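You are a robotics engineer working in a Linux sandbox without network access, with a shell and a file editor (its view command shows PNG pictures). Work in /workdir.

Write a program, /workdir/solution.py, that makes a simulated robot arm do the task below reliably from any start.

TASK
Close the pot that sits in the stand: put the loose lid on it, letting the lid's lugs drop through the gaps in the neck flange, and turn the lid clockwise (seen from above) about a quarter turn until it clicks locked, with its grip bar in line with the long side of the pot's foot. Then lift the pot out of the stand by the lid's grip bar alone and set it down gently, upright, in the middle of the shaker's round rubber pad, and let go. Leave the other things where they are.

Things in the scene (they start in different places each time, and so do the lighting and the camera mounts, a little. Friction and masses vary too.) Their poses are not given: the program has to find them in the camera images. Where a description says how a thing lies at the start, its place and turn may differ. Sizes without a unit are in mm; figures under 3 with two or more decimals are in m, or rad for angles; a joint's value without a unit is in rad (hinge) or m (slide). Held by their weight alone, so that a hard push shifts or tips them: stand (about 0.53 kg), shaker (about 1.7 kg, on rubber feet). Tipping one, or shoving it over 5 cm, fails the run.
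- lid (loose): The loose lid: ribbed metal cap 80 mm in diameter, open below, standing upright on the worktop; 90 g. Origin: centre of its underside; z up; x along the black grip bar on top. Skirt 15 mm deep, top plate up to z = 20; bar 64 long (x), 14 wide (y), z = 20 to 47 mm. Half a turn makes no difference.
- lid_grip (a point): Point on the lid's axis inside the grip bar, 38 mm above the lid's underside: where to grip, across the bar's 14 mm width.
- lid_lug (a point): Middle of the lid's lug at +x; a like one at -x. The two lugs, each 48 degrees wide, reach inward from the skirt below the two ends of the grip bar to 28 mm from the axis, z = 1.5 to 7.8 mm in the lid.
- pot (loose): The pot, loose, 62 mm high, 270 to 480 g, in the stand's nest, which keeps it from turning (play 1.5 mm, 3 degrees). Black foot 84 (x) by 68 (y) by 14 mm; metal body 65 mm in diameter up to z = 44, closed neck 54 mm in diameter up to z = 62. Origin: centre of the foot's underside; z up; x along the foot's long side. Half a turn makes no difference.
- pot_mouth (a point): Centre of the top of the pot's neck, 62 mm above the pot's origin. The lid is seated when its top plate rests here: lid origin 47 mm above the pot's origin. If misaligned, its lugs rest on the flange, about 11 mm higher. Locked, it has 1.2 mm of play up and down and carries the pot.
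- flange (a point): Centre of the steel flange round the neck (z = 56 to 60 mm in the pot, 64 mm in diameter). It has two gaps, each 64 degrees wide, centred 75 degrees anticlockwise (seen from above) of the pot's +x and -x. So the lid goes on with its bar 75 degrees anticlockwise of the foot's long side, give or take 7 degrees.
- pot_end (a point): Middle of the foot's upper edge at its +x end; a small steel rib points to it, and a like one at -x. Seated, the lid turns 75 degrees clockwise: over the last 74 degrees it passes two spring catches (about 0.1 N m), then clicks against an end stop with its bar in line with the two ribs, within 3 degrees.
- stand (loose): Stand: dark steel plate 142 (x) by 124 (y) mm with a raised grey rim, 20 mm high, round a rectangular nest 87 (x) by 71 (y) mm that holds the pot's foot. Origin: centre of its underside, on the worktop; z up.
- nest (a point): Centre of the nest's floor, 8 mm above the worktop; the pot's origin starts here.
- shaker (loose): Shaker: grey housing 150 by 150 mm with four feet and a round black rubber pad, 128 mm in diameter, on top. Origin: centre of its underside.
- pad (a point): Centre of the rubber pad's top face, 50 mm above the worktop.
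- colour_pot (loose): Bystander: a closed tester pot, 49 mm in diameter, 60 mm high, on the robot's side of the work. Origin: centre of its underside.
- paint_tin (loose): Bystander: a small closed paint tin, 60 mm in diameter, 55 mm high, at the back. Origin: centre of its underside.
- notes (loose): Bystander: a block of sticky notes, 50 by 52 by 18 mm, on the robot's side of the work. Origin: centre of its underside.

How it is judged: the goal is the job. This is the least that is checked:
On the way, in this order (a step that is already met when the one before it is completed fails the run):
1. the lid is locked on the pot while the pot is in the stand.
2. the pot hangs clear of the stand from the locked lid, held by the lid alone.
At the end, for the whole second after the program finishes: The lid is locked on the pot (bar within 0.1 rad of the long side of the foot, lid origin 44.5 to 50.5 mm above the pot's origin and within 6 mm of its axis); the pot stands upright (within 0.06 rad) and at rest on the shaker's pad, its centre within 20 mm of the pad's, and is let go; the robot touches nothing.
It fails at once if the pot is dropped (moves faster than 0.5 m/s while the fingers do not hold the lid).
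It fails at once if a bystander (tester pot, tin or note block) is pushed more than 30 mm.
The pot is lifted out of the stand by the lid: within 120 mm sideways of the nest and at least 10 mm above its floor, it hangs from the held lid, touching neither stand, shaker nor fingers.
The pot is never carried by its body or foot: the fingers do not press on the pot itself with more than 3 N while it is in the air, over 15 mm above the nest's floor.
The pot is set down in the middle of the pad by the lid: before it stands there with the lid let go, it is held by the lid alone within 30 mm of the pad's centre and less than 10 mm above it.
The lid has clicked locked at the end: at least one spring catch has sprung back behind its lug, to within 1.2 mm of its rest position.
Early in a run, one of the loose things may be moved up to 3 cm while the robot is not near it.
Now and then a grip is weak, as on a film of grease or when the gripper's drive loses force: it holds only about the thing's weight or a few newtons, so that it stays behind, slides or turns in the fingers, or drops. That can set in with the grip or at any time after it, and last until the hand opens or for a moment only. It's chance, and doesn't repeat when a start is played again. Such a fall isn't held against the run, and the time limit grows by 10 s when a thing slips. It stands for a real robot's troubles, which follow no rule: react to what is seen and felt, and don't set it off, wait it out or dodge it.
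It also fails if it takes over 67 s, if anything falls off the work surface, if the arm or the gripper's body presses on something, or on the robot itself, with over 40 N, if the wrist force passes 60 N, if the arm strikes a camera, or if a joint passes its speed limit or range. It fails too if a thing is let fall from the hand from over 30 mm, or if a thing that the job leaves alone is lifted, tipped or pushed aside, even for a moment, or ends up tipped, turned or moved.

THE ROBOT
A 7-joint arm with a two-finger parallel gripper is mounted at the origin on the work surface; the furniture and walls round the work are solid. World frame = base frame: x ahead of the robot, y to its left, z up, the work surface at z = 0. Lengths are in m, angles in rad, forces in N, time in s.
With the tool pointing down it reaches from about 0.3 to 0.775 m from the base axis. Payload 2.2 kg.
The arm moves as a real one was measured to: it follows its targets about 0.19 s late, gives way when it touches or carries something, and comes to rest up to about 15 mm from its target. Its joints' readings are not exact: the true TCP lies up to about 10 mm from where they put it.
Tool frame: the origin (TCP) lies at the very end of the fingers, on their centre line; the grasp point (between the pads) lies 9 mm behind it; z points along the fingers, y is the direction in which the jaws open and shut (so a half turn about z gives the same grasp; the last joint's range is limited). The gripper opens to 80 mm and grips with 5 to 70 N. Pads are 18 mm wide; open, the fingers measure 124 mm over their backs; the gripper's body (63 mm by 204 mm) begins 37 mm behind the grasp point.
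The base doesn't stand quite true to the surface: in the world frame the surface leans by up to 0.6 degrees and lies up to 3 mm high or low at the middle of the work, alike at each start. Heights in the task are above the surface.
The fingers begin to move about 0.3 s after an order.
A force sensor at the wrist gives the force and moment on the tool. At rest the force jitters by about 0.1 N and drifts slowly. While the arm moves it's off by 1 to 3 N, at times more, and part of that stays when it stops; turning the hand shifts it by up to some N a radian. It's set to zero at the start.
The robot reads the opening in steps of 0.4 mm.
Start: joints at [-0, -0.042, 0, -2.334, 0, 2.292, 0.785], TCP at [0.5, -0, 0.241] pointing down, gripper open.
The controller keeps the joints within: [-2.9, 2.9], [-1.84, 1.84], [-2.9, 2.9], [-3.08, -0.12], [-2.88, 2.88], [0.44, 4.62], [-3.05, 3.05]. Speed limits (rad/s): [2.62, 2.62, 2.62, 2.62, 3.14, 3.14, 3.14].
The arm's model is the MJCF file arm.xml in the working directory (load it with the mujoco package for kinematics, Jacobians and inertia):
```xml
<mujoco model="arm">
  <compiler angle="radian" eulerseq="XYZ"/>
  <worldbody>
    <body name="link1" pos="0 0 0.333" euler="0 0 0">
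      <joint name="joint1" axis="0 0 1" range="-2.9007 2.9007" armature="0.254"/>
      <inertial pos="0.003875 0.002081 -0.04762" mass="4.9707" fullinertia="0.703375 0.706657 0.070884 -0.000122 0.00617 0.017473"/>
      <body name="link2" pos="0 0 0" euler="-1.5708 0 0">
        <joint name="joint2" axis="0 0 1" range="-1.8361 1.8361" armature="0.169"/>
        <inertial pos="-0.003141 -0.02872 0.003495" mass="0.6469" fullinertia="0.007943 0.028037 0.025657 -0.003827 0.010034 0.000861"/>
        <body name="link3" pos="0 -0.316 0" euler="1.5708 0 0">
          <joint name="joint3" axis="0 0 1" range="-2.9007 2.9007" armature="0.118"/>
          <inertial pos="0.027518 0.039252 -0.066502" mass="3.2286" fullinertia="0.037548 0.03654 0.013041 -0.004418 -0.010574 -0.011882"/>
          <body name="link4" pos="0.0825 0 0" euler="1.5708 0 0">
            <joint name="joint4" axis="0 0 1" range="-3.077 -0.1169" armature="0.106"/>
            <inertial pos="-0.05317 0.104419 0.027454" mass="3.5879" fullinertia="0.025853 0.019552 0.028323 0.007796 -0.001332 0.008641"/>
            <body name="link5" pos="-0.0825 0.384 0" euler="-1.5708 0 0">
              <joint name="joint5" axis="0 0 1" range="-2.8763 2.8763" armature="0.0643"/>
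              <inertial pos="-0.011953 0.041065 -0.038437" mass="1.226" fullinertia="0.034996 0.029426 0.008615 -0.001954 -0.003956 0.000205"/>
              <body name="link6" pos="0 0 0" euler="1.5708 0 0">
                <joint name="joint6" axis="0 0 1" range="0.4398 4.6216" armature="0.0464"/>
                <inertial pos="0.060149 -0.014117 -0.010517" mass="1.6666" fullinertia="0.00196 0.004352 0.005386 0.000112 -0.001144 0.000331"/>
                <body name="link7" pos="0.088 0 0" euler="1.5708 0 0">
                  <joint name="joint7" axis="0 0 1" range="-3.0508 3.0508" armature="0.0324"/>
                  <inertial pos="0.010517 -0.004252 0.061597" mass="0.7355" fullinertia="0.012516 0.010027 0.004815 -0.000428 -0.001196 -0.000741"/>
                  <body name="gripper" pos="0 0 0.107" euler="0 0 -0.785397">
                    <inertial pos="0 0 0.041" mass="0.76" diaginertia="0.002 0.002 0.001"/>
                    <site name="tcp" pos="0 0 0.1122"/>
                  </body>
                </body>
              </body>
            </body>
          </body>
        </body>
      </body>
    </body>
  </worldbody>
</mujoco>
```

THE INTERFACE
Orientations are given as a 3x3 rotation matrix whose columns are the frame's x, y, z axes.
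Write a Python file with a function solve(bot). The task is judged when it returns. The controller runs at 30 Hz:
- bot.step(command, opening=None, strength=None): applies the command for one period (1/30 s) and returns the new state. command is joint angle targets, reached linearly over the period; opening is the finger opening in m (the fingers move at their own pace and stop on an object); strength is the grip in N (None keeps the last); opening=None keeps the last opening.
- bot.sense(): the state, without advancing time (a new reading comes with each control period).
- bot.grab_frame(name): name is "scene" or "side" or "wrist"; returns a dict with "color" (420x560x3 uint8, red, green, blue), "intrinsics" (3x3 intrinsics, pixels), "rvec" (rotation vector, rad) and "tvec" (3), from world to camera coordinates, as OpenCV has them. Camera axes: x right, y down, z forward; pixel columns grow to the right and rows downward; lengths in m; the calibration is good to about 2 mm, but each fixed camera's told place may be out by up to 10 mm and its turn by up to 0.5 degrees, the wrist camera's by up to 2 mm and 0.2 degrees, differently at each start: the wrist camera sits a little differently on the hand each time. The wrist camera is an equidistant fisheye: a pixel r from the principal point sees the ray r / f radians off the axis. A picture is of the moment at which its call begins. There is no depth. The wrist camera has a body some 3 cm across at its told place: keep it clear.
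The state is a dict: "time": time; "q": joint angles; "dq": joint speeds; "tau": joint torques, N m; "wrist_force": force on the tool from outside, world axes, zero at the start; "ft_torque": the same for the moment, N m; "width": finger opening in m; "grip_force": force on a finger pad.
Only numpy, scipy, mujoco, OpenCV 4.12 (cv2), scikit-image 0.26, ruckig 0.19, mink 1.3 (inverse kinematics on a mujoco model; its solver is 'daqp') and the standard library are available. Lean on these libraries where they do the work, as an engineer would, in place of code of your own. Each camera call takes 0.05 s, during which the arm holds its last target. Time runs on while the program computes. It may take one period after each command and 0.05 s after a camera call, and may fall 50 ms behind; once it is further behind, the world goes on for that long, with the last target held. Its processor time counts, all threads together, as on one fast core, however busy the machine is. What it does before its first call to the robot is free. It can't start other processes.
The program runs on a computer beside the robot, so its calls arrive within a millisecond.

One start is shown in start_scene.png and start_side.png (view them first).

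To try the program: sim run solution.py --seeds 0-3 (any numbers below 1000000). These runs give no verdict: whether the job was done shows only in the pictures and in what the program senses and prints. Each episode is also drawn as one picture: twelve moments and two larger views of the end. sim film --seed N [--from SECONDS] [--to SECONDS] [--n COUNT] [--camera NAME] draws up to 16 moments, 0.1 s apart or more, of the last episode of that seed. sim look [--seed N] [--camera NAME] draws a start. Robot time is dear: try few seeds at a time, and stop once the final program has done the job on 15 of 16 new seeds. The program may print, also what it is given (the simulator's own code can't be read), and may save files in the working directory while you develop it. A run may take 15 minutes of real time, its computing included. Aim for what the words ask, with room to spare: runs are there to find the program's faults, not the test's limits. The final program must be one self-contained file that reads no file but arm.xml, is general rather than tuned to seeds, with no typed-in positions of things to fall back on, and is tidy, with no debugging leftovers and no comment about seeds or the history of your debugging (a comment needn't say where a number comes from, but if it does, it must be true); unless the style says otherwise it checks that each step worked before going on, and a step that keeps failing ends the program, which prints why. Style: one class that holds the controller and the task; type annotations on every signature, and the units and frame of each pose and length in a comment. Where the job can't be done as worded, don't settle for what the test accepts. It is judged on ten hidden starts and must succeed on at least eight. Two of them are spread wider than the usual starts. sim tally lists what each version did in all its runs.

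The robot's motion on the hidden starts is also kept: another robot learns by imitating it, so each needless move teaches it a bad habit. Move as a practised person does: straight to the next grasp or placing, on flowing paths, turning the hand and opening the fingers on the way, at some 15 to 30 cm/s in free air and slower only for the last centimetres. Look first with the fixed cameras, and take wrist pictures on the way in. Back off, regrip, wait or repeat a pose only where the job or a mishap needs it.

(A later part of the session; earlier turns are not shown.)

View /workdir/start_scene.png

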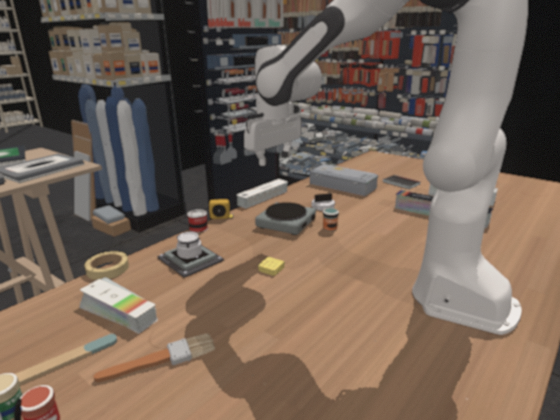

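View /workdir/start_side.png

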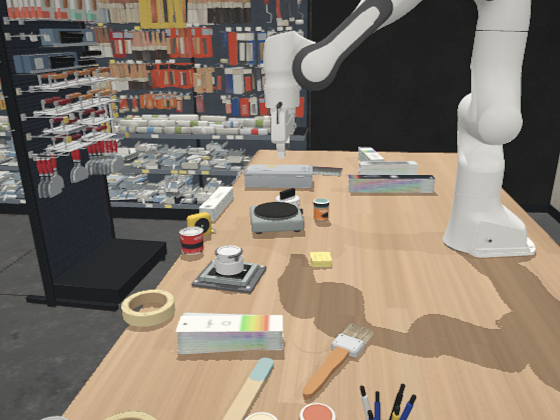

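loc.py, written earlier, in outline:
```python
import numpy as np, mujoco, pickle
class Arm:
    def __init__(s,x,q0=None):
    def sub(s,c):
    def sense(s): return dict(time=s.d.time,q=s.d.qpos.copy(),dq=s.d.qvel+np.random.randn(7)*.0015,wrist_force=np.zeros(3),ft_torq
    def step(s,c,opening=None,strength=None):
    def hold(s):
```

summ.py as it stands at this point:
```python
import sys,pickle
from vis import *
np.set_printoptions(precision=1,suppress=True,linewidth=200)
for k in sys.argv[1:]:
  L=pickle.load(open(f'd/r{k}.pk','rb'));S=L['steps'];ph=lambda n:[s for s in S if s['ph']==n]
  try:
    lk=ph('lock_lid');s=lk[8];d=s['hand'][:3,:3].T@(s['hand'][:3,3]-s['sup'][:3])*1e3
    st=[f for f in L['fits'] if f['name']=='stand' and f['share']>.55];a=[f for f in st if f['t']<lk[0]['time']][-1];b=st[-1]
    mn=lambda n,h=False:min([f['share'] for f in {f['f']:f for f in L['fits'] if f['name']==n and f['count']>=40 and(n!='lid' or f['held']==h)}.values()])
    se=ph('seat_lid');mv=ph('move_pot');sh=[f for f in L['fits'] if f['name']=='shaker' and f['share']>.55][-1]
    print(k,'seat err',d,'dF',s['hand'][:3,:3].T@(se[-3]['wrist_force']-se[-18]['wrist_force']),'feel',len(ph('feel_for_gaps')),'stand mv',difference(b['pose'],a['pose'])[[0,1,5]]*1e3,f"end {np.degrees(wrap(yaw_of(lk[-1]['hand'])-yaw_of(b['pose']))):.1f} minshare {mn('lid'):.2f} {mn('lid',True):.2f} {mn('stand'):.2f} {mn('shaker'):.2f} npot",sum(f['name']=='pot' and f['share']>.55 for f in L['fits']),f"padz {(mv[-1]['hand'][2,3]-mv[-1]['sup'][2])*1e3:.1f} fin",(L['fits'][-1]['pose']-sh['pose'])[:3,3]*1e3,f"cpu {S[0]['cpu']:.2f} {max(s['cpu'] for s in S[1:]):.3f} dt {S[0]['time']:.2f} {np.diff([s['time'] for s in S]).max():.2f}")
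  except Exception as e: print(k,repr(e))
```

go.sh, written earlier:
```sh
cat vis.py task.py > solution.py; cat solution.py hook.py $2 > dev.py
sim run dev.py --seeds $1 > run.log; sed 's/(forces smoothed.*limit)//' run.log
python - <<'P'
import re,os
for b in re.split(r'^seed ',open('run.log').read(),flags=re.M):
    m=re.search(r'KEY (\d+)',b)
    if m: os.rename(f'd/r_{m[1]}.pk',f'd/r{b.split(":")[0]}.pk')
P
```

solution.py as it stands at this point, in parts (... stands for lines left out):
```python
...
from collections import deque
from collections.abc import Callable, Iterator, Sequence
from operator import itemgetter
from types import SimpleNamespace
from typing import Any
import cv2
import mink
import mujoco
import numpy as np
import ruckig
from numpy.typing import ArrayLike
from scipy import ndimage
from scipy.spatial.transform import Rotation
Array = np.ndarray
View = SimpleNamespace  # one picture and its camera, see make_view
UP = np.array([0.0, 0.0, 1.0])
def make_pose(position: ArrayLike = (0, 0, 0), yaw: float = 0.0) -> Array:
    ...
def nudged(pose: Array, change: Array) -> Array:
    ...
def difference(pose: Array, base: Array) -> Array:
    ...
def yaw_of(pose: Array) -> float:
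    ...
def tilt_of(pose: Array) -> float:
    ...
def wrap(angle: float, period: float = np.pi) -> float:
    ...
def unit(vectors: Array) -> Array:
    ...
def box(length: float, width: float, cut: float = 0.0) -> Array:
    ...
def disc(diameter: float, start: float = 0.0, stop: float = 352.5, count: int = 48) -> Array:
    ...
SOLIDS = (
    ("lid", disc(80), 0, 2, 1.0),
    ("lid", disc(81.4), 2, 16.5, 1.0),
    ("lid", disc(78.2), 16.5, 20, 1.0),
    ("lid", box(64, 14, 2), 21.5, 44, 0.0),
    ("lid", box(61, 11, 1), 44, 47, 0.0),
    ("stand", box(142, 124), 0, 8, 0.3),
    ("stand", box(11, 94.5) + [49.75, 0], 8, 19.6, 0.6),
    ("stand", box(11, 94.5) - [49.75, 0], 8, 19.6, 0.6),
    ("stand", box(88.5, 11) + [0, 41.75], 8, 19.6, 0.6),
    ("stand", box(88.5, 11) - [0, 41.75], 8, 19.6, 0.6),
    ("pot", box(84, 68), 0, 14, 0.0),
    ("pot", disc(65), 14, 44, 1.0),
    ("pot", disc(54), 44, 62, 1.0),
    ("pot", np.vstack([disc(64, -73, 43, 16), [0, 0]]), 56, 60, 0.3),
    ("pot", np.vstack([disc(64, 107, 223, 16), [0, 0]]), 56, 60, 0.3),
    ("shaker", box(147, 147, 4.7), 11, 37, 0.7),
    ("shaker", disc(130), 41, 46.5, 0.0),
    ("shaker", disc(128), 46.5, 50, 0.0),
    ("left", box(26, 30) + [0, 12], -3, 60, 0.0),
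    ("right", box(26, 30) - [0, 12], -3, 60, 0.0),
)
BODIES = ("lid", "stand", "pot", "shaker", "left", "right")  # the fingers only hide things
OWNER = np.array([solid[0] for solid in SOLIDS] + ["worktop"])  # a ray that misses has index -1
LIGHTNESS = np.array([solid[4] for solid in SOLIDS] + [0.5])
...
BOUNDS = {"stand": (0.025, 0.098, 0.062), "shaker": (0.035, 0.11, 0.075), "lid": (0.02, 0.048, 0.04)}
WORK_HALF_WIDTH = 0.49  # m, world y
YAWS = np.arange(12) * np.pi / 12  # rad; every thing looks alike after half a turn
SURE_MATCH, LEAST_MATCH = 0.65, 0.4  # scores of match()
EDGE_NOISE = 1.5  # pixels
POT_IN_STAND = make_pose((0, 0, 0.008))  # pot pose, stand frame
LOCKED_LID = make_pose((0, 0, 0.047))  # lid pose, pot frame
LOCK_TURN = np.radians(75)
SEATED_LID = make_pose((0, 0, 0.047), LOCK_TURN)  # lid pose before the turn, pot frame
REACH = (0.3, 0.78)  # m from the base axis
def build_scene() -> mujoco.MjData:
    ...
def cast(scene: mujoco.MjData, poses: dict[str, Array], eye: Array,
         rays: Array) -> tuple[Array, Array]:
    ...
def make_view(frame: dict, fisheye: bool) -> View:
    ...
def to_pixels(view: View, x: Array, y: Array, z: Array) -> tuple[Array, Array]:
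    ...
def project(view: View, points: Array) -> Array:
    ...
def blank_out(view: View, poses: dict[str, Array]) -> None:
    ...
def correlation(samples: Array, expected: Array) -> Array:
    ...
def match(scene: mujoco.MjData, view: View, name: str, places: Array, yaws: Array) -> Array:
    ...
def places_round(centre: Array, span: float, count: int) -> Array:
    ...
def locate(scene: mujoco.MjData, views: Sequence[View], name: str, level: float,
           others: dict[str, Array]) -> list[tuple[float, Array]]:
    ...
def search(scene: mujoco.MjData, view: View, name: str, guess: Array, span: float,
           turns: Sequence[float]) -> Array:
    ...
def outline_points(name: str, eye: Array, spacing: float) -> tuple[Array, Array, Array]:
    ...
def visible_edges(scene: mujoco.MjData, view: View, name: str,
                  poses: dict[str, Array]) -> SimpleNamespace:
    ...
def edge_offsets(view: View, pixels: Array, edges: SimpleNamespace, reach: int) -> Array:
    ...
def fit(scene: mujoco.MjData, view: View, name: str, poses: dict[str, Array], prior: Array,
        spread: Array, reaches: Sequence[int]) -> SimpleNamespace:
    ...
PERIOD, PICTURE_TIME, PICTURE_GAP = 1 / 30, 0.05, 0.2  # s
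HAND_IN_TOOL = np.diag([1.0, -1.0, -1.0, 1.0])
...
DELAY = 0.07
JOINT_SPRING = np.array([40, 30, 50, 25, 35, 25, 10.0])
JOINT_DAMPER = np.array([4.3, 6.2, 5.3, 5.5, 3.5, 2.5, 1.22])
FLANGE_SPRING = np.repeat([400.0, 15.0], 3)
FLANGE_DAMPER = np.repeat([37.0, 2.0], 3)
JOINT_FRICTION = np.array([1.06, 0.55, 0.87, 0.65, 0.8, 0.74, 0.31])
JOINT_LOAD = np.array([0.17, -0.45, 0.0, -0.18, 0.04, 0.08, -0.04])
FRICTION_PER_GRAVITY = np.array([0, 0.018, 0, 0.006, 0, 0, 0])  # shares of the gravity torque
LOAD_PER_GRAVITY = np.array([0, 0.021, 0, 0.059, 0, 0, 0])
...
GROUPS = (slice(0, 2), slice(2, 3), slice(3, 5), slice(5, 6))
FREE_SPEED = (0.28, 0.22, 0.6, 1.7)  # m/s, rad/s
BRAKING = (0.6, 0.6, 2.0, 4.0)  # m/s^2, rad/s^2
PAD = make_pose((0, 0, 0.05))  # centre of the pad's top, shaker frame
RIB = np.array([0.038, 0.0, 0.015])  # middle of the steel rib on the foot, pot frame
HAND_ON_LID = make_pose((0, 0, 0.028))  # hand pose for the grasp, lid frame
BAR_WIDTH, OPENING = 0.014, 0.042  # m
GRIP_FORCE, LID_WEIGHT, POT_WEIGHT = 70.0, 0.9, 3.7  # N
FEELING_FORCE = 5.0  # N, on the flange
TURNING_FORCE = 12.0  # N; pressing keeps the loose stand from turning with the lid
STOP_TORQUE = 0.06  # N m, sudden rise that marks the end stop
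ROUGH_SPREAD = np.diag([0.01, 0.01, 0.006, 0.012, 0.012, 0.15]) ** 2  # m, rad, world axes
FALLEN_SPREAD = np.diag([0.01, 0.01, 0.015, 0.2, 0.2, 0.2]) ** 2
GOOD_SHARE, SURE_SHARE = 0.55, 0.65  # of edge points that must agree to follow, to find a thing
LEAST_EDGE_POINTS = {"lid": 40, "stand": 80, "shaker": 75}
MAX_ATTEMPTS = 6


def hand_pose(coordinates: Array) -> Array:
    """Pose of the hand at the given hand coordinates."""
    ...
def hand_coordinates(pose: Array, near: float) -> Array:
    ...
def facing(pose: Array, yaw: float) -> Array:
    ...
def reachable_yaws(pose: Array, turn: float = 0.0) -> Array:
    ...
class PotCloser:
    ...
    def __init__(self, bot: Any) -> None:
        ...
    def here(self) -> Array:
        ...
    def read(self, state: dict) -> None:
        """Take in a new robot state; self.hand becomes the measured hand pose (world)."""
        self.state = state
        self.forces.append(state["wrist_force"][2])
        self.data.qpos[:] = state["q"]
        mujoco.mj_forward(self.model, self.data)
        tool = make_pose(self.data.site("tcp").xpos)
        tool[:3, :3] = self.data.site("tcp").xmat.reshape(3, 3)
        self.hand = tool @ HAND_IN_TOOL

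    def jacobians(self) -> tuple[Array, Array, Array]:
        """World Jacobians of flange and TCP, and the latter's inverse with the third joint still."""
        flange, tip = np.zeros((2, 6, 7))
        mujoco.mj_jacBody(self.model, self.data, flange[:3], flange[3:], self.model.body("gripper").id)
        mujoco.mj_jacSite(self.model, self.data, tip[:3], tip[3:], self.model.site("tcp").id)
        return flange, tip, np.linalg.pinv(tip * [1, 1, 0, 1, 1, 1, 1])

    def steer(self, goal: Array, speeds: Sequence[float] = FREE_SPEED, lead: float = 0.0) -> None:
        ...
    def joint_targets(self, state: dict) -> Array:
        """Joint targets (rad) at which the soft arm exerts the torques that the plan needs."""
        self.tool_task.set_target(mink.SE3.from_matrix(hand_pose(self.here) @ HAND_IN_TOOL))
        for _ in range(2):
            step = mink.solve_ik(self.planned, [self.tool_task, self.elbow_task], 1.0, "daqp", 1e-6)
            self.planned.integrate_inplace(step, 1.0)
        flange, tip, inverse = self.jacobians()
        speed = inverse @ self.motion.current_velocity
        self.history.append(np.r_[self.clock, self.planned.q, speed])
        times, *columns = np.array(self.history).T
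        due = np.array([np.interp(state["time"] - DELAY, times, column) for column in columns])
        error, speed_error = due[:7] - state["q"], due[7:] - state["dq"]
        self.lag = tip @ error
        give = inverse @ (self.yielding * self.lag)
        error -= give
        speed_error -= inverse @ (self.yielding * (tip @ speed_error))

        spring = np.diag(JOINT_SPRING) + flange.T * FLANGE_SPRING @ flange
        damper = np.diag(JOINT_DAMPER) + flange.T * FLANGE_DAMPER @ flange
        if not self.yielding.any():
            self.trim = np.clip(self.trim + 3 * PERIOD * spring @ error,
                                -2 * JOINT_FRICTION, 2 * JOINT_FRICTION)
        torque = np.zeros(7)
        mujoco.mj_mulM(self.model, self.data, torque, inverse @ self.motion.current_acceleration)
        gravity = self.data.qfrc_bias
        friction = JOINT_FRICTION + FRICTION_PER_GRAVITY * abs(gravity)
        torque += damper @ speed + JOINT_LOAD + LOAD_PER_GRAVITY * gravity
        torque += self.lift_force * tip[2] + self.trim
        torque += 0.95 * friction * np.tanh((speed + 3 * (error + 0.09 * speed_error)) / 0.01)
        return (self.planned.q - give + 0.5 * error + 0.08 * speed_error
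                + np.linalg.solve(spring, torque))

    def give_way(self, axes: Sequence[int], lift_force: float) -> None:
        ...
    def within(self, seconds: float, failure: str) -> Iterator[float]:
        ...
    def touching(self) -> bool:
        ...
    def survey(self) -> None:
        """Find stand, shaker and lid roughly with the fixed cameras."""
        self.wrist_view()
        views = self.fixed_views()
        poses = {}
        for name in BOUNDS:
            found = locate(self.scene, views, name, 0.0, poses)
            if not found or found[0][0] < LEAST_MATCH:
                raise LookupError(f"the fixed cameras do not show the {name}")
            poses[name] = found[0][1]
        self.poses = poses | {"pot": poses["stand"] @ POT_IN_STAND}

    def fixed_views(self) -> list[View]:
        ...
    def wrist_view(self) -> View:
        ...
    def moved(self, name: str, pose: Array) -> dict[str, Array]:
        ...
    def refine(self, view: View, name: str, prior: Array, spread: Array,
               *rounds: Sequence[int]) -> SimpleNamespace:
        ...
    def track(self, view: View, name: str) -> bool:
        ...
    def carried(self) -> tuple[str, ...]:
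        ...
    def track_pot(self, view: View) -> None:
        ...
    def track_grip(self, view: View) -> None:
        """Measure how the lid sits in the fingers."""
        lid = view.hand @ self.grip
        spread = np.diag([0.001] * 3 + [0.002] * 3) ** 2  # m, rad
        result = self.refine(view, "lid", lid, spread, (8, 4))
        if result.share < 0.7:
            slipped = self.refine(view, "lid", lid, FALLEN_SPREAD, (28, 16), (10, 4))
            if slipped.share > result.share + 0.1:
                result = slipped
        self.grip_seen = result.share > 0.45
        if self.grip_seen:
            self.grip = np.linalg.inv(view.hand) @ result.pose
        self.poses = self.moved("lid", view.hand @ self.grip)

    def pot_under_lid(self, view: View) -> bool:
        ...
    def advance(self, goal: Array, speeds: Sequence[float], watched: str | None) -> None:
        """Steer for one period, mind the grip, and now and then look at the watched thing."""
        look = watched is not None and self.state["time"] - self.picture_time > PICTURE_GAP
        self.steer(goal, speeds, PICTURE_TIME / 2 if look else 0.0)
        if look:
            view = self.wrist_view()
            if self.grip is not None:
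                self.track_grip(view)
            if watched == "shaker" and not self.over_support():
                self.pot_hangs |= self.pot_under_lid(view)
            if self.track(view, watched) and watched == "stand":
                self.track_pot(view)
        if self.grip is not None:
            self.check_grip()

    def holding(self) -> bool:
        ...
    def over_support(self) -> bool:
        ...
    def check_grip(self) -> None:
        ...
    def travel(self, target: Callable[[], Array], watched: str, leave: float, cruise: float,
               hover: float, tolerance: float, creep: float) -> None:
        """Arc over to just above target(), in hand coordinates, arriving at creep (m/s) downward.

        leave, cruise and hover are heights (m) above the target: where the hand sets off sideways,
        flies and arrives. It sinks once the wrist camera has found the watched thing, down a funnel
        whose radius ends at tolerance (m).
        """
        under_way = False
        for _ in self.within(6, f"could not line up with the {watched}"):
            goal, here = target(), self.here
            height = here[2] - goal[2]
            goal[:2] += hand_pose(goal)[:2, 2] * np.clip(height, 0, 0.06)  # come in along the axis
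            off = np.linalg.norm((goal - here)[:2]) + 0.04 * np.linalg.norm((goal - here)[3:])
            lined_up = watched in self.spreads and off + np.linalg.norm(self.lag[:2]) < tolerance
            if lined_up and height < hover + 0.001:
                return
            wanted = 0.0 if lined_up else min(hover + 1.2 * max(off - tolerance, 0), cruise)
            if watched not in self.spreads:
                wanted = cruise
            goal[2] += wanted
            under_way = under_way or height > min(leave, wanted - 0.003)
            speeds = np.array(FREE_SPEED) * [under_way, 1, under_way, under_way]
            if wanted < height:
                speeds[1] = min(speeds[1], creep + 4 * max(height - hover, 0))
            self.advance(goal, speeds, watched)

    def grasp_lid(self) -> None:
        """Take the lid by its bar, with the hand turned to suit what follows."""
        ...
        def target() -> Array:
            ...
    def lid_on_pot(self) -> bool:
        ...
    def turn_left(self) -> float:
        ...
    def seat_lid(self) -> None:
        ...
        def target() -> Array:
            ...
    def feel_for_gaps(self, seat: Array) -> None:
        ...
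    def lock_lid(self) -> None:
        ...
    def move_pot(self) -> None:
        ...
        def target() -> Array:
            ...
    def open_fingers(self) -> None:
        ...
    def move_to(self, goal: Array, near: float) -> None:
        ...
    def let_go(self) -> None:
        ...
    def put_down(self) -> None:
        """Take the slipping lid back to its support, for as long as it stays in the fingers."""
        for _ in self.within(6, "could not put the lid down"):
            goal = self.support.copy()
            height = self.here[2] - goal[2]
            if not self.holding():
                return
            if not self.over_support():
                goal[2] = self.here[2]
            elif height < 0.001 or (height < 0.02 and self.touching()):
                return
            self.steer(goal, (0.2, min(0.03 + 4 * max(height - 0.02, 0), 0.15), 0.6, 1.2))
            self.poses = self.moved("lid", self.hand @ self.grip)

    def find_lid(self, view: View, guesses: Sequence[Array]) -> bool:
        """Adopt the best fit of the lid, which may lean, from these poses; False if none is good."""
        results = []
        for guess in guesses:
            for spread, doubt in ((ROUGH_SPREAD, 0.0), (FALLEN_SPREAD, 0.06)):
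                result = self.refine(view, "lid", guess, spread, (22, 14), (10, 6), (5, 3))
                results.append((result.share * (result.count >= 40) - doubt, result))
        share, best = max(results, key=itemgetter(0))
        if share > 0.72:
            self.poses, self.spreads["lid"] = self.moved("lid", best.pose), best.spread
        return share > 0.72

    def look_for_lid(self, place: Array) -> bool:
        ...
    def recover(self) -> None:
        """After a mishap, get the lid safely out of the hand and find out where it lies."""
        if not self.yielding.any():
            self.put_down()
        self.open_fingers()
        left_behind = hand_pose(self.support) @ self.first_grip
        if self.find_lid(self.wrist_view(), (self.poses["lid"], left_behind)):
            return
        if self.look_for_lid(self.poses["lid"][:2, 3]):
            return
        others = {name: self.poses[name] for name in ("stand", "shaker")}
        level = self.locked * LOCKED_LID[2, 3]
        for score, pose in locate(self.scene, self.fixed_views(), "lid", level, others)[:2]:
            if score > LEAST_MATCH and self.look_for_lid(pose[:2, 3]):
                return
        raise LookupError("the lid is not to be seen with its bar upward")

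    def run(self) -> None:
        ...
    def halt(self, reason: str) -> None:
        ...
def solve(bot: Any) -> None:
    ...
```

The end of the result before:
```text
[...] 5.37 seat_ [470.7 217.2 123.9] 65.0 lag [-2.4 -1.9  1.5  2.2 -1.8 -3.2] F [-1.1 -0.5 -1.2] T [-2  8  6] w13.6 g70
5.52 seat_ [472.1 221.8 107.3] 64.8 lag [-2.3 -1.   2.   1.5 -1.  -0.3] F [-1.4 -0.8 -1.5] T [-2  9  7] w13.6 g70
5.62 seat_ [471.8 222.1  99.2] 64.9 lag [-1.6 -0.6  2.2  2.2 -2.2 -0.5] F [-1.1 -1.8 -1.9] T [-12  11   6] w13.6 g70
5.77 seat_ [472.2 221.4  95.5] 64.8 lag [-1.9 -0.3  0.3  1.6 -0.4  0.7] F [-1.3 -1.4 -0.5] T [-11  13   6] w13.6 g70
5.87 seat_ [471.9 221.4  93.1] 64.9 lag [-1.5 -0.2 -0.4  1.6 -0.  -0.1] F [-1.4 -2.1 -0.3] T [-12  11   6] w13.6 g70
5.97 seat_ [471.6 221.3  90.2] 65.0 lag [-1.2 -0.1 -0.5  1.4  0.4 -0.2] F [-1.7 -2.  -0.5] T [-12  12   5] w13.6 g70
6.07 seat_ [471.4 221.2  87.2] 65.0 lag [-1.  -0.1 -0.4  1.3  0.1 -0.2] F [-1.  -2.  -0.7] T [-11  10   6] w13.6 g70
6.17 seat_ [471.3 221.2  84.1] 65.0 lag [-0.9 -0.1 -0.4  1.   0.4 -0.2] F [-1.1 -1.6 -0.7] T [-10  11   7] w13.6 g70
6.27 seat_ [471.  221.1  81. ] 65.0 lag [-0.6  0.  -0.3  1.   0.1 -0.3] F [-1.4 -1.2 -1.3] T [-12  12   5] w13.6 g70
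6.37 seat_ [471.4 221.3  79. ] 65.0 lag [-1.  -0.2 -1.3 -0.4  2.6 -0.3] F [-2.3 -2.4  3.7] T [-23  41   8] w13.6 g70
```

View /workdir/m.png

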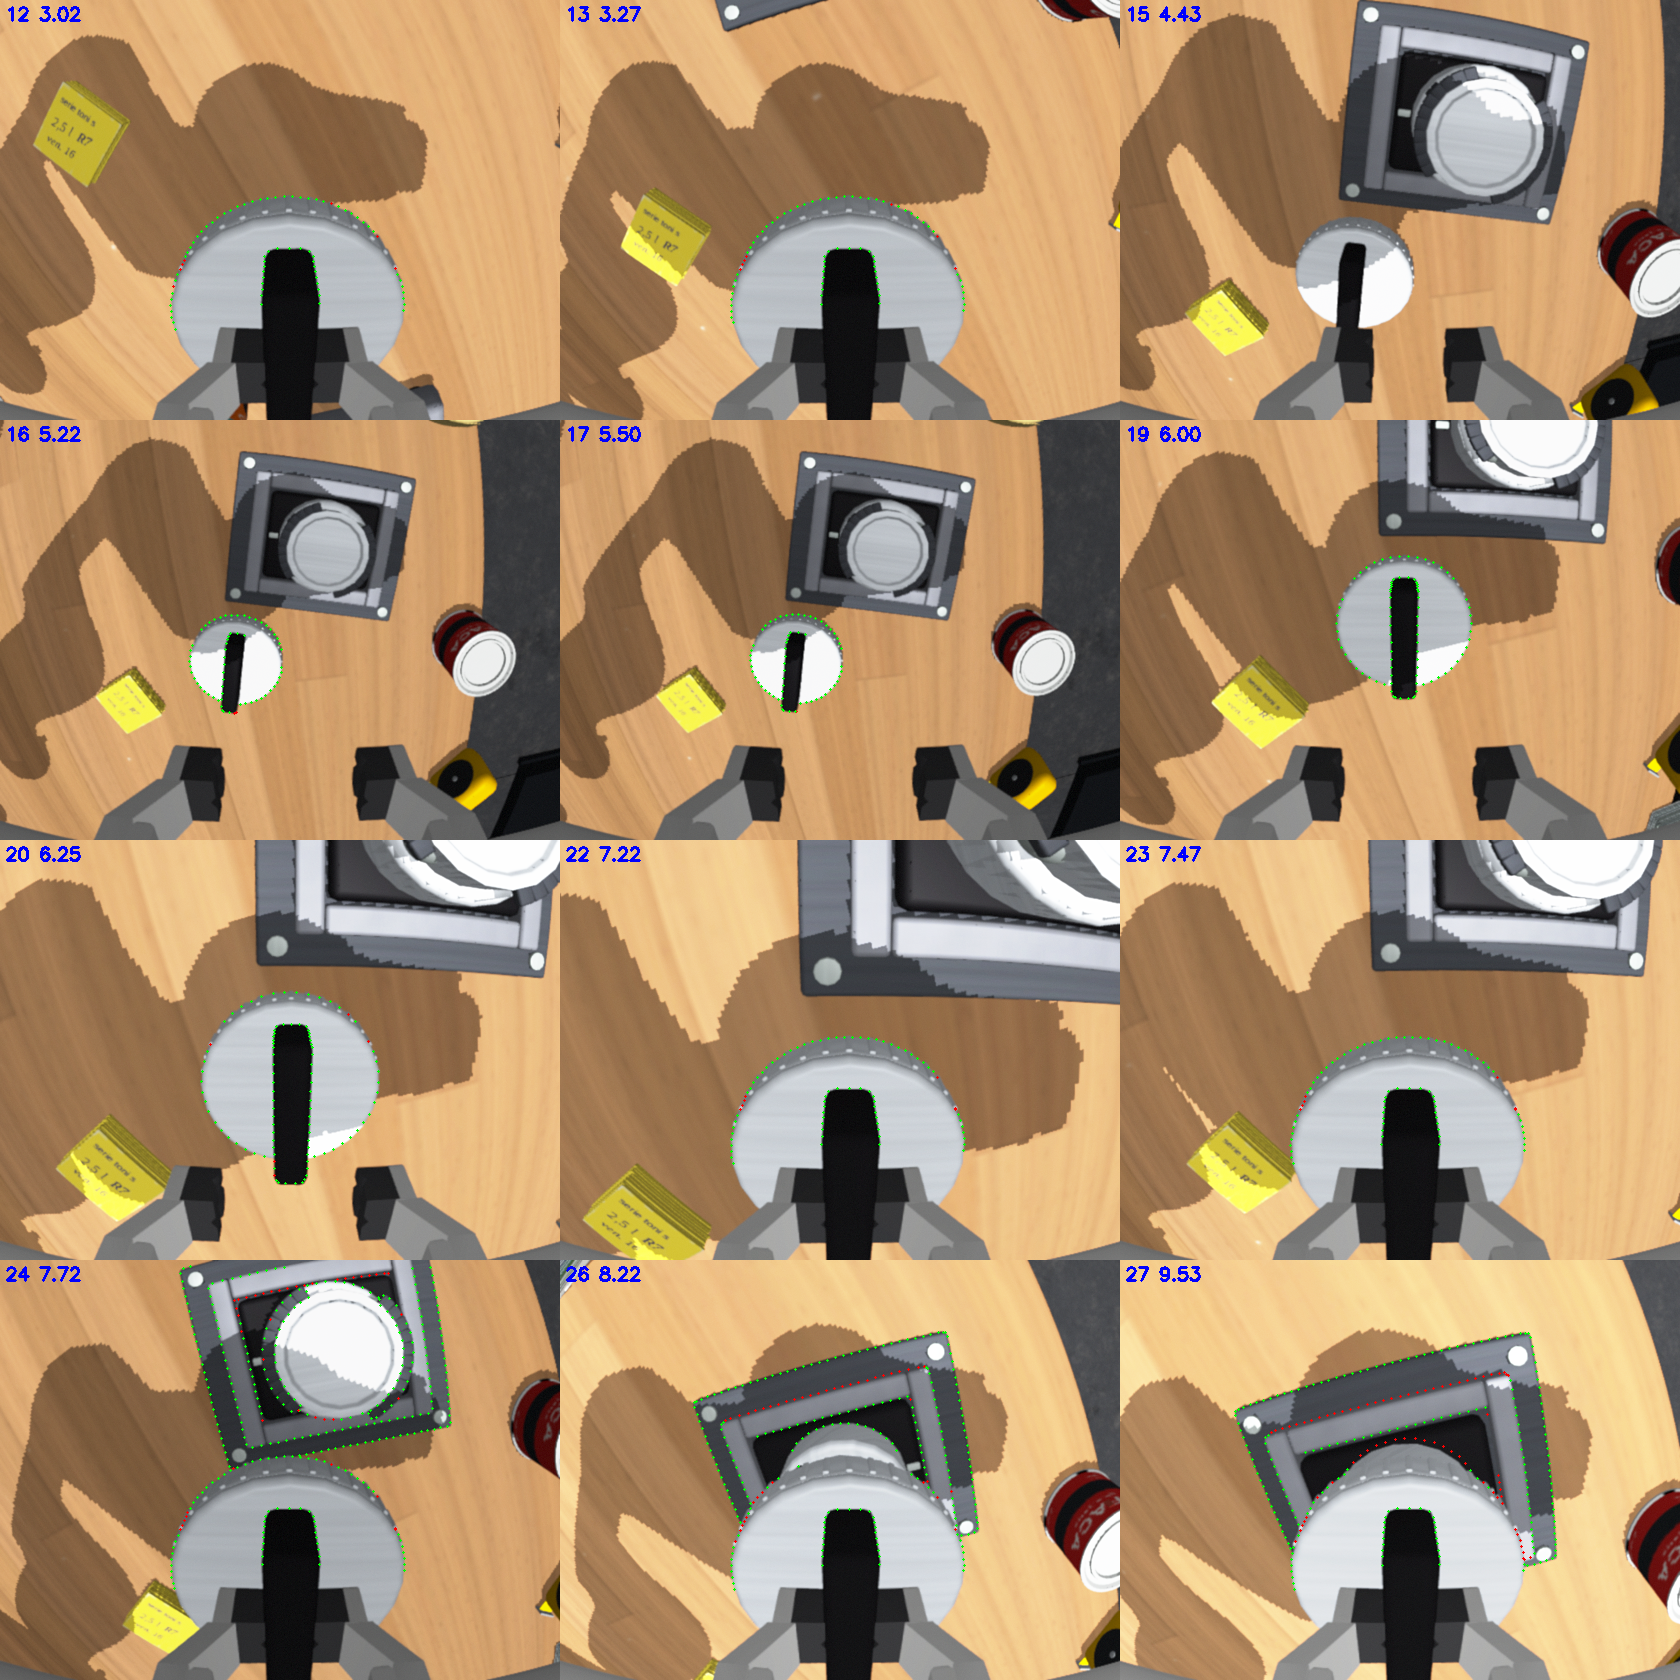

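```bash
cd /workdir; cat > tune2.py <<'E'
import loc,numpy as np,mujoco,types,sys,pickle
from multiprocessing import Pool
np.set_printoptions(precision=2,suppress=True,linewidth=170)
mg=mujoco.MjModel.from_xml_path('arm.xml');dg=mujoco.MjData(mg)
class A(loc.Arm):
    def __init__(s,r,e=.1,q0=None):
        super().__init__(np.r_[np.ones(7),.3,.2,.3,.5,.5,.5,.22,np.zeros(7),.07,1,1],q0);s.k=1+e*r.normal(size=7);s.b=e*r.normal(size=7)*[1,1,1,1,.5,.5,.2]
    def step(s,c,*a):
        dg.qpos[:]=s.d.qpos;mujoco.mj_forward(mg,dg);g=dg.qfrc_bias
        s.m.dof_frictionloss[:]=s.k*([1.06,.55,.87,.65,.8,.74,.31]+abs(g)*[0,.018,0,.006,0,0,0]);s.x[14:21]=s.b+[.17,-.45,0,-.18,.04,.08,-.04]+g*[0,.021,0,.059,0,0,0]
        return super().step(c)
def run(subs,pr=False):
    src=open('vis.py').read()+open('task.py').read()
    for a,b in subs: assert a in src,a; src=src.replace(a,b)
    M={};exec(src,M);out=[]
    for seed in range(1 if pr else 10):
        r=np.random.default_rng(seed);np.random.seed(seed);bot=A(r,0 if pr else .1);c=M['PotCloser'](bot);c.spreads['x']=1;L=[]
        def wv(): c.picture_time=bot.d.time;bot.hold()
        c.wrist_view=wv;c.track=lambda *a:False;rd=c.read
        def read(s): rd(s);L.append(np.r_[s['time'],c.hand[:3,3]*1e3,c.lag*1e3])
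        c.read=read
        g=np.array([r.uniform(.4,.62),r.uniform(-.3,.3),.028,0,0,r.uniform(-1,2)]);c.travel(g.copy,'x',.03,.11,.024,.006,.07)
        for _ in range(18):c.steer(g,(.05,.07,.3,.5))
        e0=np.linalg.norm(c.hand[:3,3]-g[:3]);t0=bot.d.time
        g=np.array([r.uniform(.4,.62),r.uniform(-.3,.3),.08,0,0,1.2]);c.travel(g.copy,'x',-.02,.06,.019,.0025,.03)
        while c.hand[2,3]>.094:c.steer(g,(.02,.03,.1,.2))
        out.append([e0*1e3,np.linalg.norm(c.hand[:2,3]-g[:2])*1e3,bot.d.time-t0,abs(np.array(L)[:,4:7]).max(),abs(np.array(L)[-20:,7:]).max()])
        if pr: print(np.array(L)[-60::3])
    return subs,np.mean(out,0),np.max(out,0)
if __name__=='__main__':
    run([],True)
    ki=lambda k:("self.trim + 3 *",f"self.trim + {k} *");pd=lambda p,d:("0.5 * error + 0.08 *",f"{p} * error + {d} *")
    acc=("inverse @ self.motion.current_acceleration","(speed - self.history[-2][8:]) / (self.clock - self.history[-2][0])")
    G=[[ki(k),pd(*p)]+a for k in(1.5,3,6) for p in[(.5,.08),(.5,.14),(1,.16)] for a in([],[acc])]
    for s,a,b in Pool(4).map(run,G): print([x[1][:22] for x in s],a,b)
E
OMP_NUM_THREADS=1 python tune2.py
```

```text
[[   1.22  561.21 -192.81   88.65   -1.48   -0.13    0.47    0.01    0.04   -0.03]
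 [   1.37  561.72 -193.88   64.9    -1.28   -0.51    0.1    -0.29   -0.82    0.83]
 [   1.47  561.51 -193.8    50.6    -1.12   -0.72   -0.66   -0.03   -0.07    0.08]
 [   1.57  561.54 -193.82   42.57   -0.96   -0.81   -1.01   -0.33   -0.95    2.77]
 [   1.67  561.68 -193.86   35.57   -1.14   -0.75   -0.94   -0.04   -0.11    1.88]
 [   1.77  561.5  -193.8    30.48   -1.07   -0.77   -0.26   -0.17   -0.48    2.03]
 [   1.87  561.13 -193.67   28.06   -0.71   -0.9     0.54   -0.22   -0.61    2.08]
 [   1.97  561.   -193.63   27.72   -0.47   -0.98    0.61   -0.38   -1.09    2.09]
 [   2.12  561.17 -193.69   28.16   -0.48   -0.98    0.42   -0.37   -1.08    1.65]
 [   2.22  561.92 -193.95   34.21   -1.25   -0.71   -0.38    0.44    1.3     0.97]
 [   2.37  560.85 -193.87   60.18   -0.6    -0.75   -0.24    0.02    0.09    1.26]
 [   2.47  558.81 -193.     81.86   -0.06   -0.46   -0.41    0.33    0.97   -0.74]
 [   2.62  541.93 -175.49  109.77    2.03    0.69    0.84   -0.16   -0.44    2.61]
 [   2.72  532.57 -155.46  124.61    2.03    0.5     0.22    0.31    1.06   -0.17]
 [   2.87  524.18 -134.64  134.44    2.08    0.95   -0.45    0.43    1.61    1.76]
 [   2.97  521.44 -125.42  130.04    1.1    -0.06   -0.29   -0.01   -0.01    1.17]
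 [   3.12  520.13 -121.11  114.13   -0.39   -0.22   -1.55    0.17    0.75   -1.14]
 [   3.22  519.19 -120.54  103.76   -0.06    0.19   -0.17   -0.18   -0.73   -0.13]
 [   3.32  519.1  -120.52   98.17    0.09    0.31    0.83   -0.32   -1.35   -0.46]
 [   3.42  519.05 -120.51   95.36    0.04    0.33    0.78   -0.18   -0.73   -0.52]]
multiprocessing.pool.RemoteTraceback: 
"""
Traceback (most recent call last):
  File "/workdir/tune2.py", line 25, in run
    g=np.array([r.uniform(.4,.62),r.uniform(-.3,.3),.08,0,0,1.2]);c.travel(g.copy,'x',-.02,.06,.019,.0025,.03)
                                                                  ~~~~~~~~^^^^^^^^^^^^^^^^^^^^^^^^^^^^^^^^^^^^
  File "<string>", line 748, in travel
  File "<string>", line 582, in within
RuntimeError: could not line up with the x
"""

The above exception was the direct cause of the following exception:

Traceback (most recent call last):
  File "/workdir/tune2.py", line 35, in <module>
    for s,a,b in Pool(4).map(run,G): print([x[1][:22] for x in s],a,b)
                 ~~~~~~~~~~~^^^^^^^
RuntimeError: could not line up with the x
```

```bash
cd /workdir; cat > tune3.py <<'E'
from tune2 import *
def r2(k):
    try: return k[0],*run(k[1])[1:]
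    except RuntimeError: return k[0],'unstable',''
ki=lambda k:("self.trim + 3 *",f"self.trim + {k} *");pd=lambda p,d:("0.5 * error + 0.08 *",f"{p} * error + {d} *")
acc=("inverse @ self.motion.current_acceleration","(speed - self.history[-2][8:]) / (self.clock - self.history[-2][0])")
pl=("        flange, tip, inverse = self.jacobians()\n","        self.data.qpos[:]=self.planned.q;mujoco.mj_forward(self.model,self.data)\n        flange, tip, inverse = self.jacobians()\n")
cor=("gravity = self.data.qfrc_bias","gravity = self.data.qfrc_bias.copy();self.data.qvel[:]=speed;mujoco.mj_forward(self.model,self.data);torque+=self.data.qfrc_bias-gravity;self.data.qvel[:]=0")
if __name__=='__main__':
    G=[((n,k,p),[ki(k),pd(*p)]+a) for n,a in dict(base=[],acc=[acc],pl=[pl],all=[acc,pl,cor]).items() for k in(1.5,3,6) for p in[(.5,.08),(.8,.11)]]
    for x in Pool(4).map(r2,G): print(*x)
E
OMP_NUM_THREADS=1 python tune3.py
```

```text
('base', 1.5, (0.5, 0.08)) [0.76 0.59 1.82 4.28 7.54] [ 1.36  0.97  2.25  5.24 12.3 ]
('base', 1.5, (0.8, 0.11)) [ 0.72  0.53  1.83  4.22 10.16] [ 1.35  1.06  2.28  5.29 15.31]
('base', 3, (0.5, 0.08)) [1.11 0.96 1.81 4.16 7.08] [ 1.6   1.75  2.25  5.13 10.83]
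('base', 3, (0.8, 0.11)) [0.96 0.83 1.84 4.15 9.71] [ 1.51  1.39  2.28  5.2  14.15]
('base', 6, (0.5, 0.08)) [0.93 1.02 1.87 4.12 6.69] [1.17 1.45 2.28 4.92 8.97]
('base', 6, (0.8, 0.11)) [0.78 1.08 1.86 4.06 9.23] [ 1.    1.53  2.32  5.04 12.25]
('acc', 1.5, (0.5, 0.08)) [0.87 0.75 1.84 4.79 6.62] [ 1.23  1.33  2.3   7.12 11.97]
('acc', 1.5, (0.8, 0.11)) [0.81 0.55 1.85 5.08 9.15] [ 1.16  0.89  2.3   7.64 15.39]
('acc', 3, (0.5, 0.08)) [0.89 0.82 1.86 4.87 6.13] [1.18 1.42 2.32 7.21 9.82]
('acc', 3, (0.8, 0.11)) [0.93 0.66 1.85 5.21 8.74] [ 1.14  1.12  2.3   7.73 14.53]
('acc', 6, (0.5, 0.08)) [0.56 0.62 1.88 5.19 6.16] [0.84 0.85 2.32 7.4  8.89]
('acc', 6, (0.8, 0.11)) [0.65 0.68 1.86 5.23 8.53] [ 0.91  1.17  2.3   7.93 13.56]
('pl', 1.5, (0.5, 0.08)) [0.66 0.48 1.81 2.65 7.59] [ 0.81  0.71  2.25  3.24 12.21]
('pl', 1.5, (0.8, 0.11)) [0.46 0.44 1.83 2.6  9.79] [ 0.66  0.71  2.3   3.26 15.32]
('pl', 3, (0.5, 0.08)) [0.7  0.37 1.81 2.66 7.45] [ 0.99  0.71  2.27  3.21 10.83]
('pl', 3, (0.8, 0.11)) [0.48 0.4  1.84 2.59 9.4 ] [ 0.69  0.8   2.3   3.02 14.14]
('pl', 6, (0.5, 0.08)) [0.99 0.57 1.85 2.84 6.32] [1.26 1.04 2.3  3.57 8.46]
('pl', 6, (0.8, 0.11)) [0.59 0.46 1.86 2.74 8.73] [ 0.84  0.77  2.33  3.63 12.41]
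('all', 1.5, (0.5, 0.08)) [0.8  0.65 1.85 3.13 6.62] [ 1.03  1.31  2.3   3.88 12.19]
('all', 1.5, (0.8, 0.11)) [0.68 0.55 1.85 3.55 9.15] [ 0.87  1.05  2.3   4.43 15.42]
('all', 3, (0.5, 0.08)) [0.76 0.63 1.86 3.33 6.06] [ 1.09  1.06  2.32  4.   10.47]
('all', 3, (0.8, 0.11)) [0.63 0.53 1.85 3.69 8.76] [ 0.83  0.95  2.3   4.56 14.95]
('all', 6, (0.5, 0.08)) [0.63 0.47 1.87 3.81 5.78] [0.89 0.71 2.32 4.26 7.89]
('all', 6, (0.8, 0.11)) [0.5  0.42 1.86 4.05 7.63] [ 0.7   0.85  2.3   4.82 12.9 ]
```

```bash
cd /workdir; python - <<'E'
s=open('task.py').read()
def rep(a,b):
    global s
    assert a in s,a
    s=s.replace(a,b)
a=s.index('        """World Jacobians');b=s.index("        return flange, tip, np")
s=s[:a]+'''        """Planned world Jacobians of flange and TCP, and the TCP's inverse with joint 3 still."""
        model, data = self.model, self.planned.data
        flange, tip = np.zeros((2, 6, 7))
        mujoco.mj_jacBody(model, data, flange[:3], flange[3:], model.body("gripper").id)
        mujoco.mj_jacSite(model, data, tip[:3], tip[3:], model.site("tcp").id)
'''+s[b:]
rep("        flange, tip, inverse = self.jacobians()\n","        mujoco.mj_forward(self.model, self.planned.data)\n        flange, tip, inverse = self.jacobians()\n")
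rep("        mujoco.mj_mulM(self.model, self.data, torque, inverse @ self.motion.current_acceleration)","        mujoco.mj_mulM(self.model, self.planned.data, torque,\n                       inverse @ self.motion.current_acceleration)")
rep("self.data.qfrc_bias","self.planned.data.qfrc_bias");rep("mujoco.mj_forward(self.model, self.data)","mujoco.mj_kinematics(self.model, self.data)")
rep("self.trim + 3 *","self.trim + 2.5 *");rep("0.5 * error + 0.08 *","0.6 * error + 0.09 *")
rep("""            self.grip = np.linalg.inv(view.hand) @ result.pose
        self.poses = self.moved("lid", view.hand @ self.grip)""","""            self.grip = np.linalg.inv(view.hand) @ result.pose
            self.poses = self.moved("lid", result.pose)""")
rep("""0.6, 1.2))
            self.poses = self.moved("lid", self.hand @ self.grip)""","""0.6, 1.2))""")
rep("""        if self.look_for_lid(self.poses["lid"][:2, 3]):""","""        if self.look_for_lid((self.poses["lid"] + self.hand)[:2, 3] / 2):  # last seen to now""")
rep("""            self.advance(goal, speeds, watched)
""","""            self.advance(goal, speeds, watched)
            if np.linalg.norm(self.state["wrist_force"]) > BLOCKED_FORCE:
                raise RuntimeError(f"the way to the {watched} is blocked")
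""")
rep("STOP_TORQUE = 0.06","BLOCKED_FORCE = 32.0  # N\nSTOP_TORQUE = 0.06")
rep("        self.wrist_view()\n        views","        self.wrist_view()  # taken at rest, it tells where the camera sits on the hand\n        views")
rep("share > 0.72","share > REFOUND_SHARE");rep("""GOOD_SHARE, SURE_SHARE = 0.55, 0.65  # of edge points that must agree to follow, to find a thing""","""# Shares of the edge points that must agree to follow a thing, to find it, and to find it again.
GOOD_SHARE, SURE_SHARE, REFOUND_SHARE = 0.55, 0.65, 0.72""")
open('task.py','w').write(s)
E
(cat f_base.py; echo "def trig(): return ph()=='move_pot' and since()>.33") > fe.py
(cat f_base.py; echo "def trig(): return ph()=='seat_lid' and np.linalg.norm(C.here[:2]-C.poses['stand'][:2,3])<.19") > ff.py
(cat f_base.py; echo "def trig(): return ph()=='move_pot' and np.linalg.norm(C.here[:2]-C.poses['shaker'][:2,3])<.13") > fg.py
for x in "15 fe" "16 ff" "17 fg"; do set -- $x; bash go.sh $1 $2.py; done; python summ.py 15 16 17
cat > rec.py <<'E'
import sys,pickle,cv2,numpy as np
rows=[]
for k in sys.argv[1:]:
    L=pickle.load(open(f'd/r{k}.pk','rb'));ts=[t for t,n in L['ev'] if n=='find_lid'];W=[(s['time'],f['color']) for n,s,f in L['frames'] if n=='wrist']
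    rows.append(np.hstack([min(W,key=lambda w:abs(w[0]-t))[1] for t in(ts[0],ts[min(1,len(ts)-1)],99)]))
cv2.imwrite('m.png',np.vstack(rows)[...,::-1])
E
python rec.py 15 16 17
```

View /workdir/m.png

```text
seed 15: ran (15.8 s, 0.78 s of it while the program computed)
  peaks : {'wrist_N': 15.14, 'joint_speed': 0.69}
  printed:
    inject 7.8333
    8.8 s: the lid slipped out of the fingers
    Traceback (most recent call last):
      File "/workdir/dev.py", line 1031, in solve
        try: C.run()
             ~~~~~^^
      File "/workdir/dev.py", line 976, in run
        self.recover()
        ~~~~~~~~~~~~^^
      File "/workdir/dev.py", line 1024, in g
        LOG['ev'].append((round(s.state['time'],2),n));return f(s,*a,**k)
                                                              ~^^^^^^^^^^
      File "/workdir/dev.py", line 968, in recover
        raise LookupError("the lid is not to be seen with its bar upward")
    LookupError: the lid is not to be seen with its bar upward
    
    KEY 220681803 True survey@0.0 grasp_lid@0.0 seat_lid@2.93 feel_for_gaps@5.72 lock_lid@5.72 move_pot@7.43 recover@8.83 put_down@8.83 find_lid@9.4 find_lid@10.68 find_lid@12.72 find_lid@14.28
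seed 15 drawn, picture: /workdir/pics/film_54_15.png
1 run
seed 16: ran (17.03 s, 0.25 s of it while the program computed)
  peaks : {'wrist_N': 12.93, 'joint_speed': 0.59}
  printed:
    inject 2.4833
    3.1 s: the grip on the bar is giving way
    Done: the locked pot stands on the pad.
    KEY 220902686 True survey@0.0 grasp_lid@0.0 seat_lid@1.83 recover@3.08 put_down@3.08 find_lid@3.97 find_lid@4.78 grasp_lid@4.78 seat_lid@6.57 feel_for_gaps@8.55 lock_lid@8.55 move_pot@10.67 let_go@14.52
seed 16 drawn, picture: /workdir/pics/film_55_16.png
1 run
seed 17: ran (15.55 s, 0.08 s of it while the program computed)
  peaks : {'wrist_N': 10.75, 'joint_speed': 0.68}
  printed:
    4.4 s: the grip on the bar is giving way
    inject 8.65
    9.7 s: the lid slipped out of the fingers
    Done: the locked pot stands on the pad.
    KEY 221010914 True survey@0.0 grasp_lid@0.0 seat_lid@2.3 recover@4.38 put_down@4.38 find_lid@5.38 grasp_lid@5.38 lock_lid@6.07 move_pot@7.93 recover@9.65 put_down@9.65 find_lid@10.22 grasp_lid@10.22 move_pot@11.65 let_go@13.03
seed 17 drawn, picture: /workdir/pics/film_56_17.png
1 run
15 seat err [ 0.3 -0.6  2. ] dF [-0.8  0.5  3.7] feel 0 stand mv [ 2.4  1.5 -7.4] end -0.0 minshare 0.00 0.12 0.68 0.84 npot 7 padz 75.1 fin [104.    6.1 107.9] cpu 0.99 0.952 dt 0.33 0.51
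16 seat err [0.3 0.1 0.8] dF [-0.6  1.   5.8] feel 0 stand mv [-0.5  2.5  1.5] end -2.6 minshare 0.74 0.35 0.78 0.96 npot 10 padz -0.7 fin [ 0.1 -1.  94.2] cpu 0.83 1.170 dt 0.27 0.25
17 seat err [-0.5  0.5 -0.6] dF [-2.9 -0.5 -1. ] feel 0 stand mv [ 1.  -0.1  0.6] end -1.2 minshare 0.89 0.13 0.75 0.94 npot 11 padz -0.1 fin [ 1.2 -1.1 95. ] cpu 0.53 0.402 dt 0.27 0.08
```

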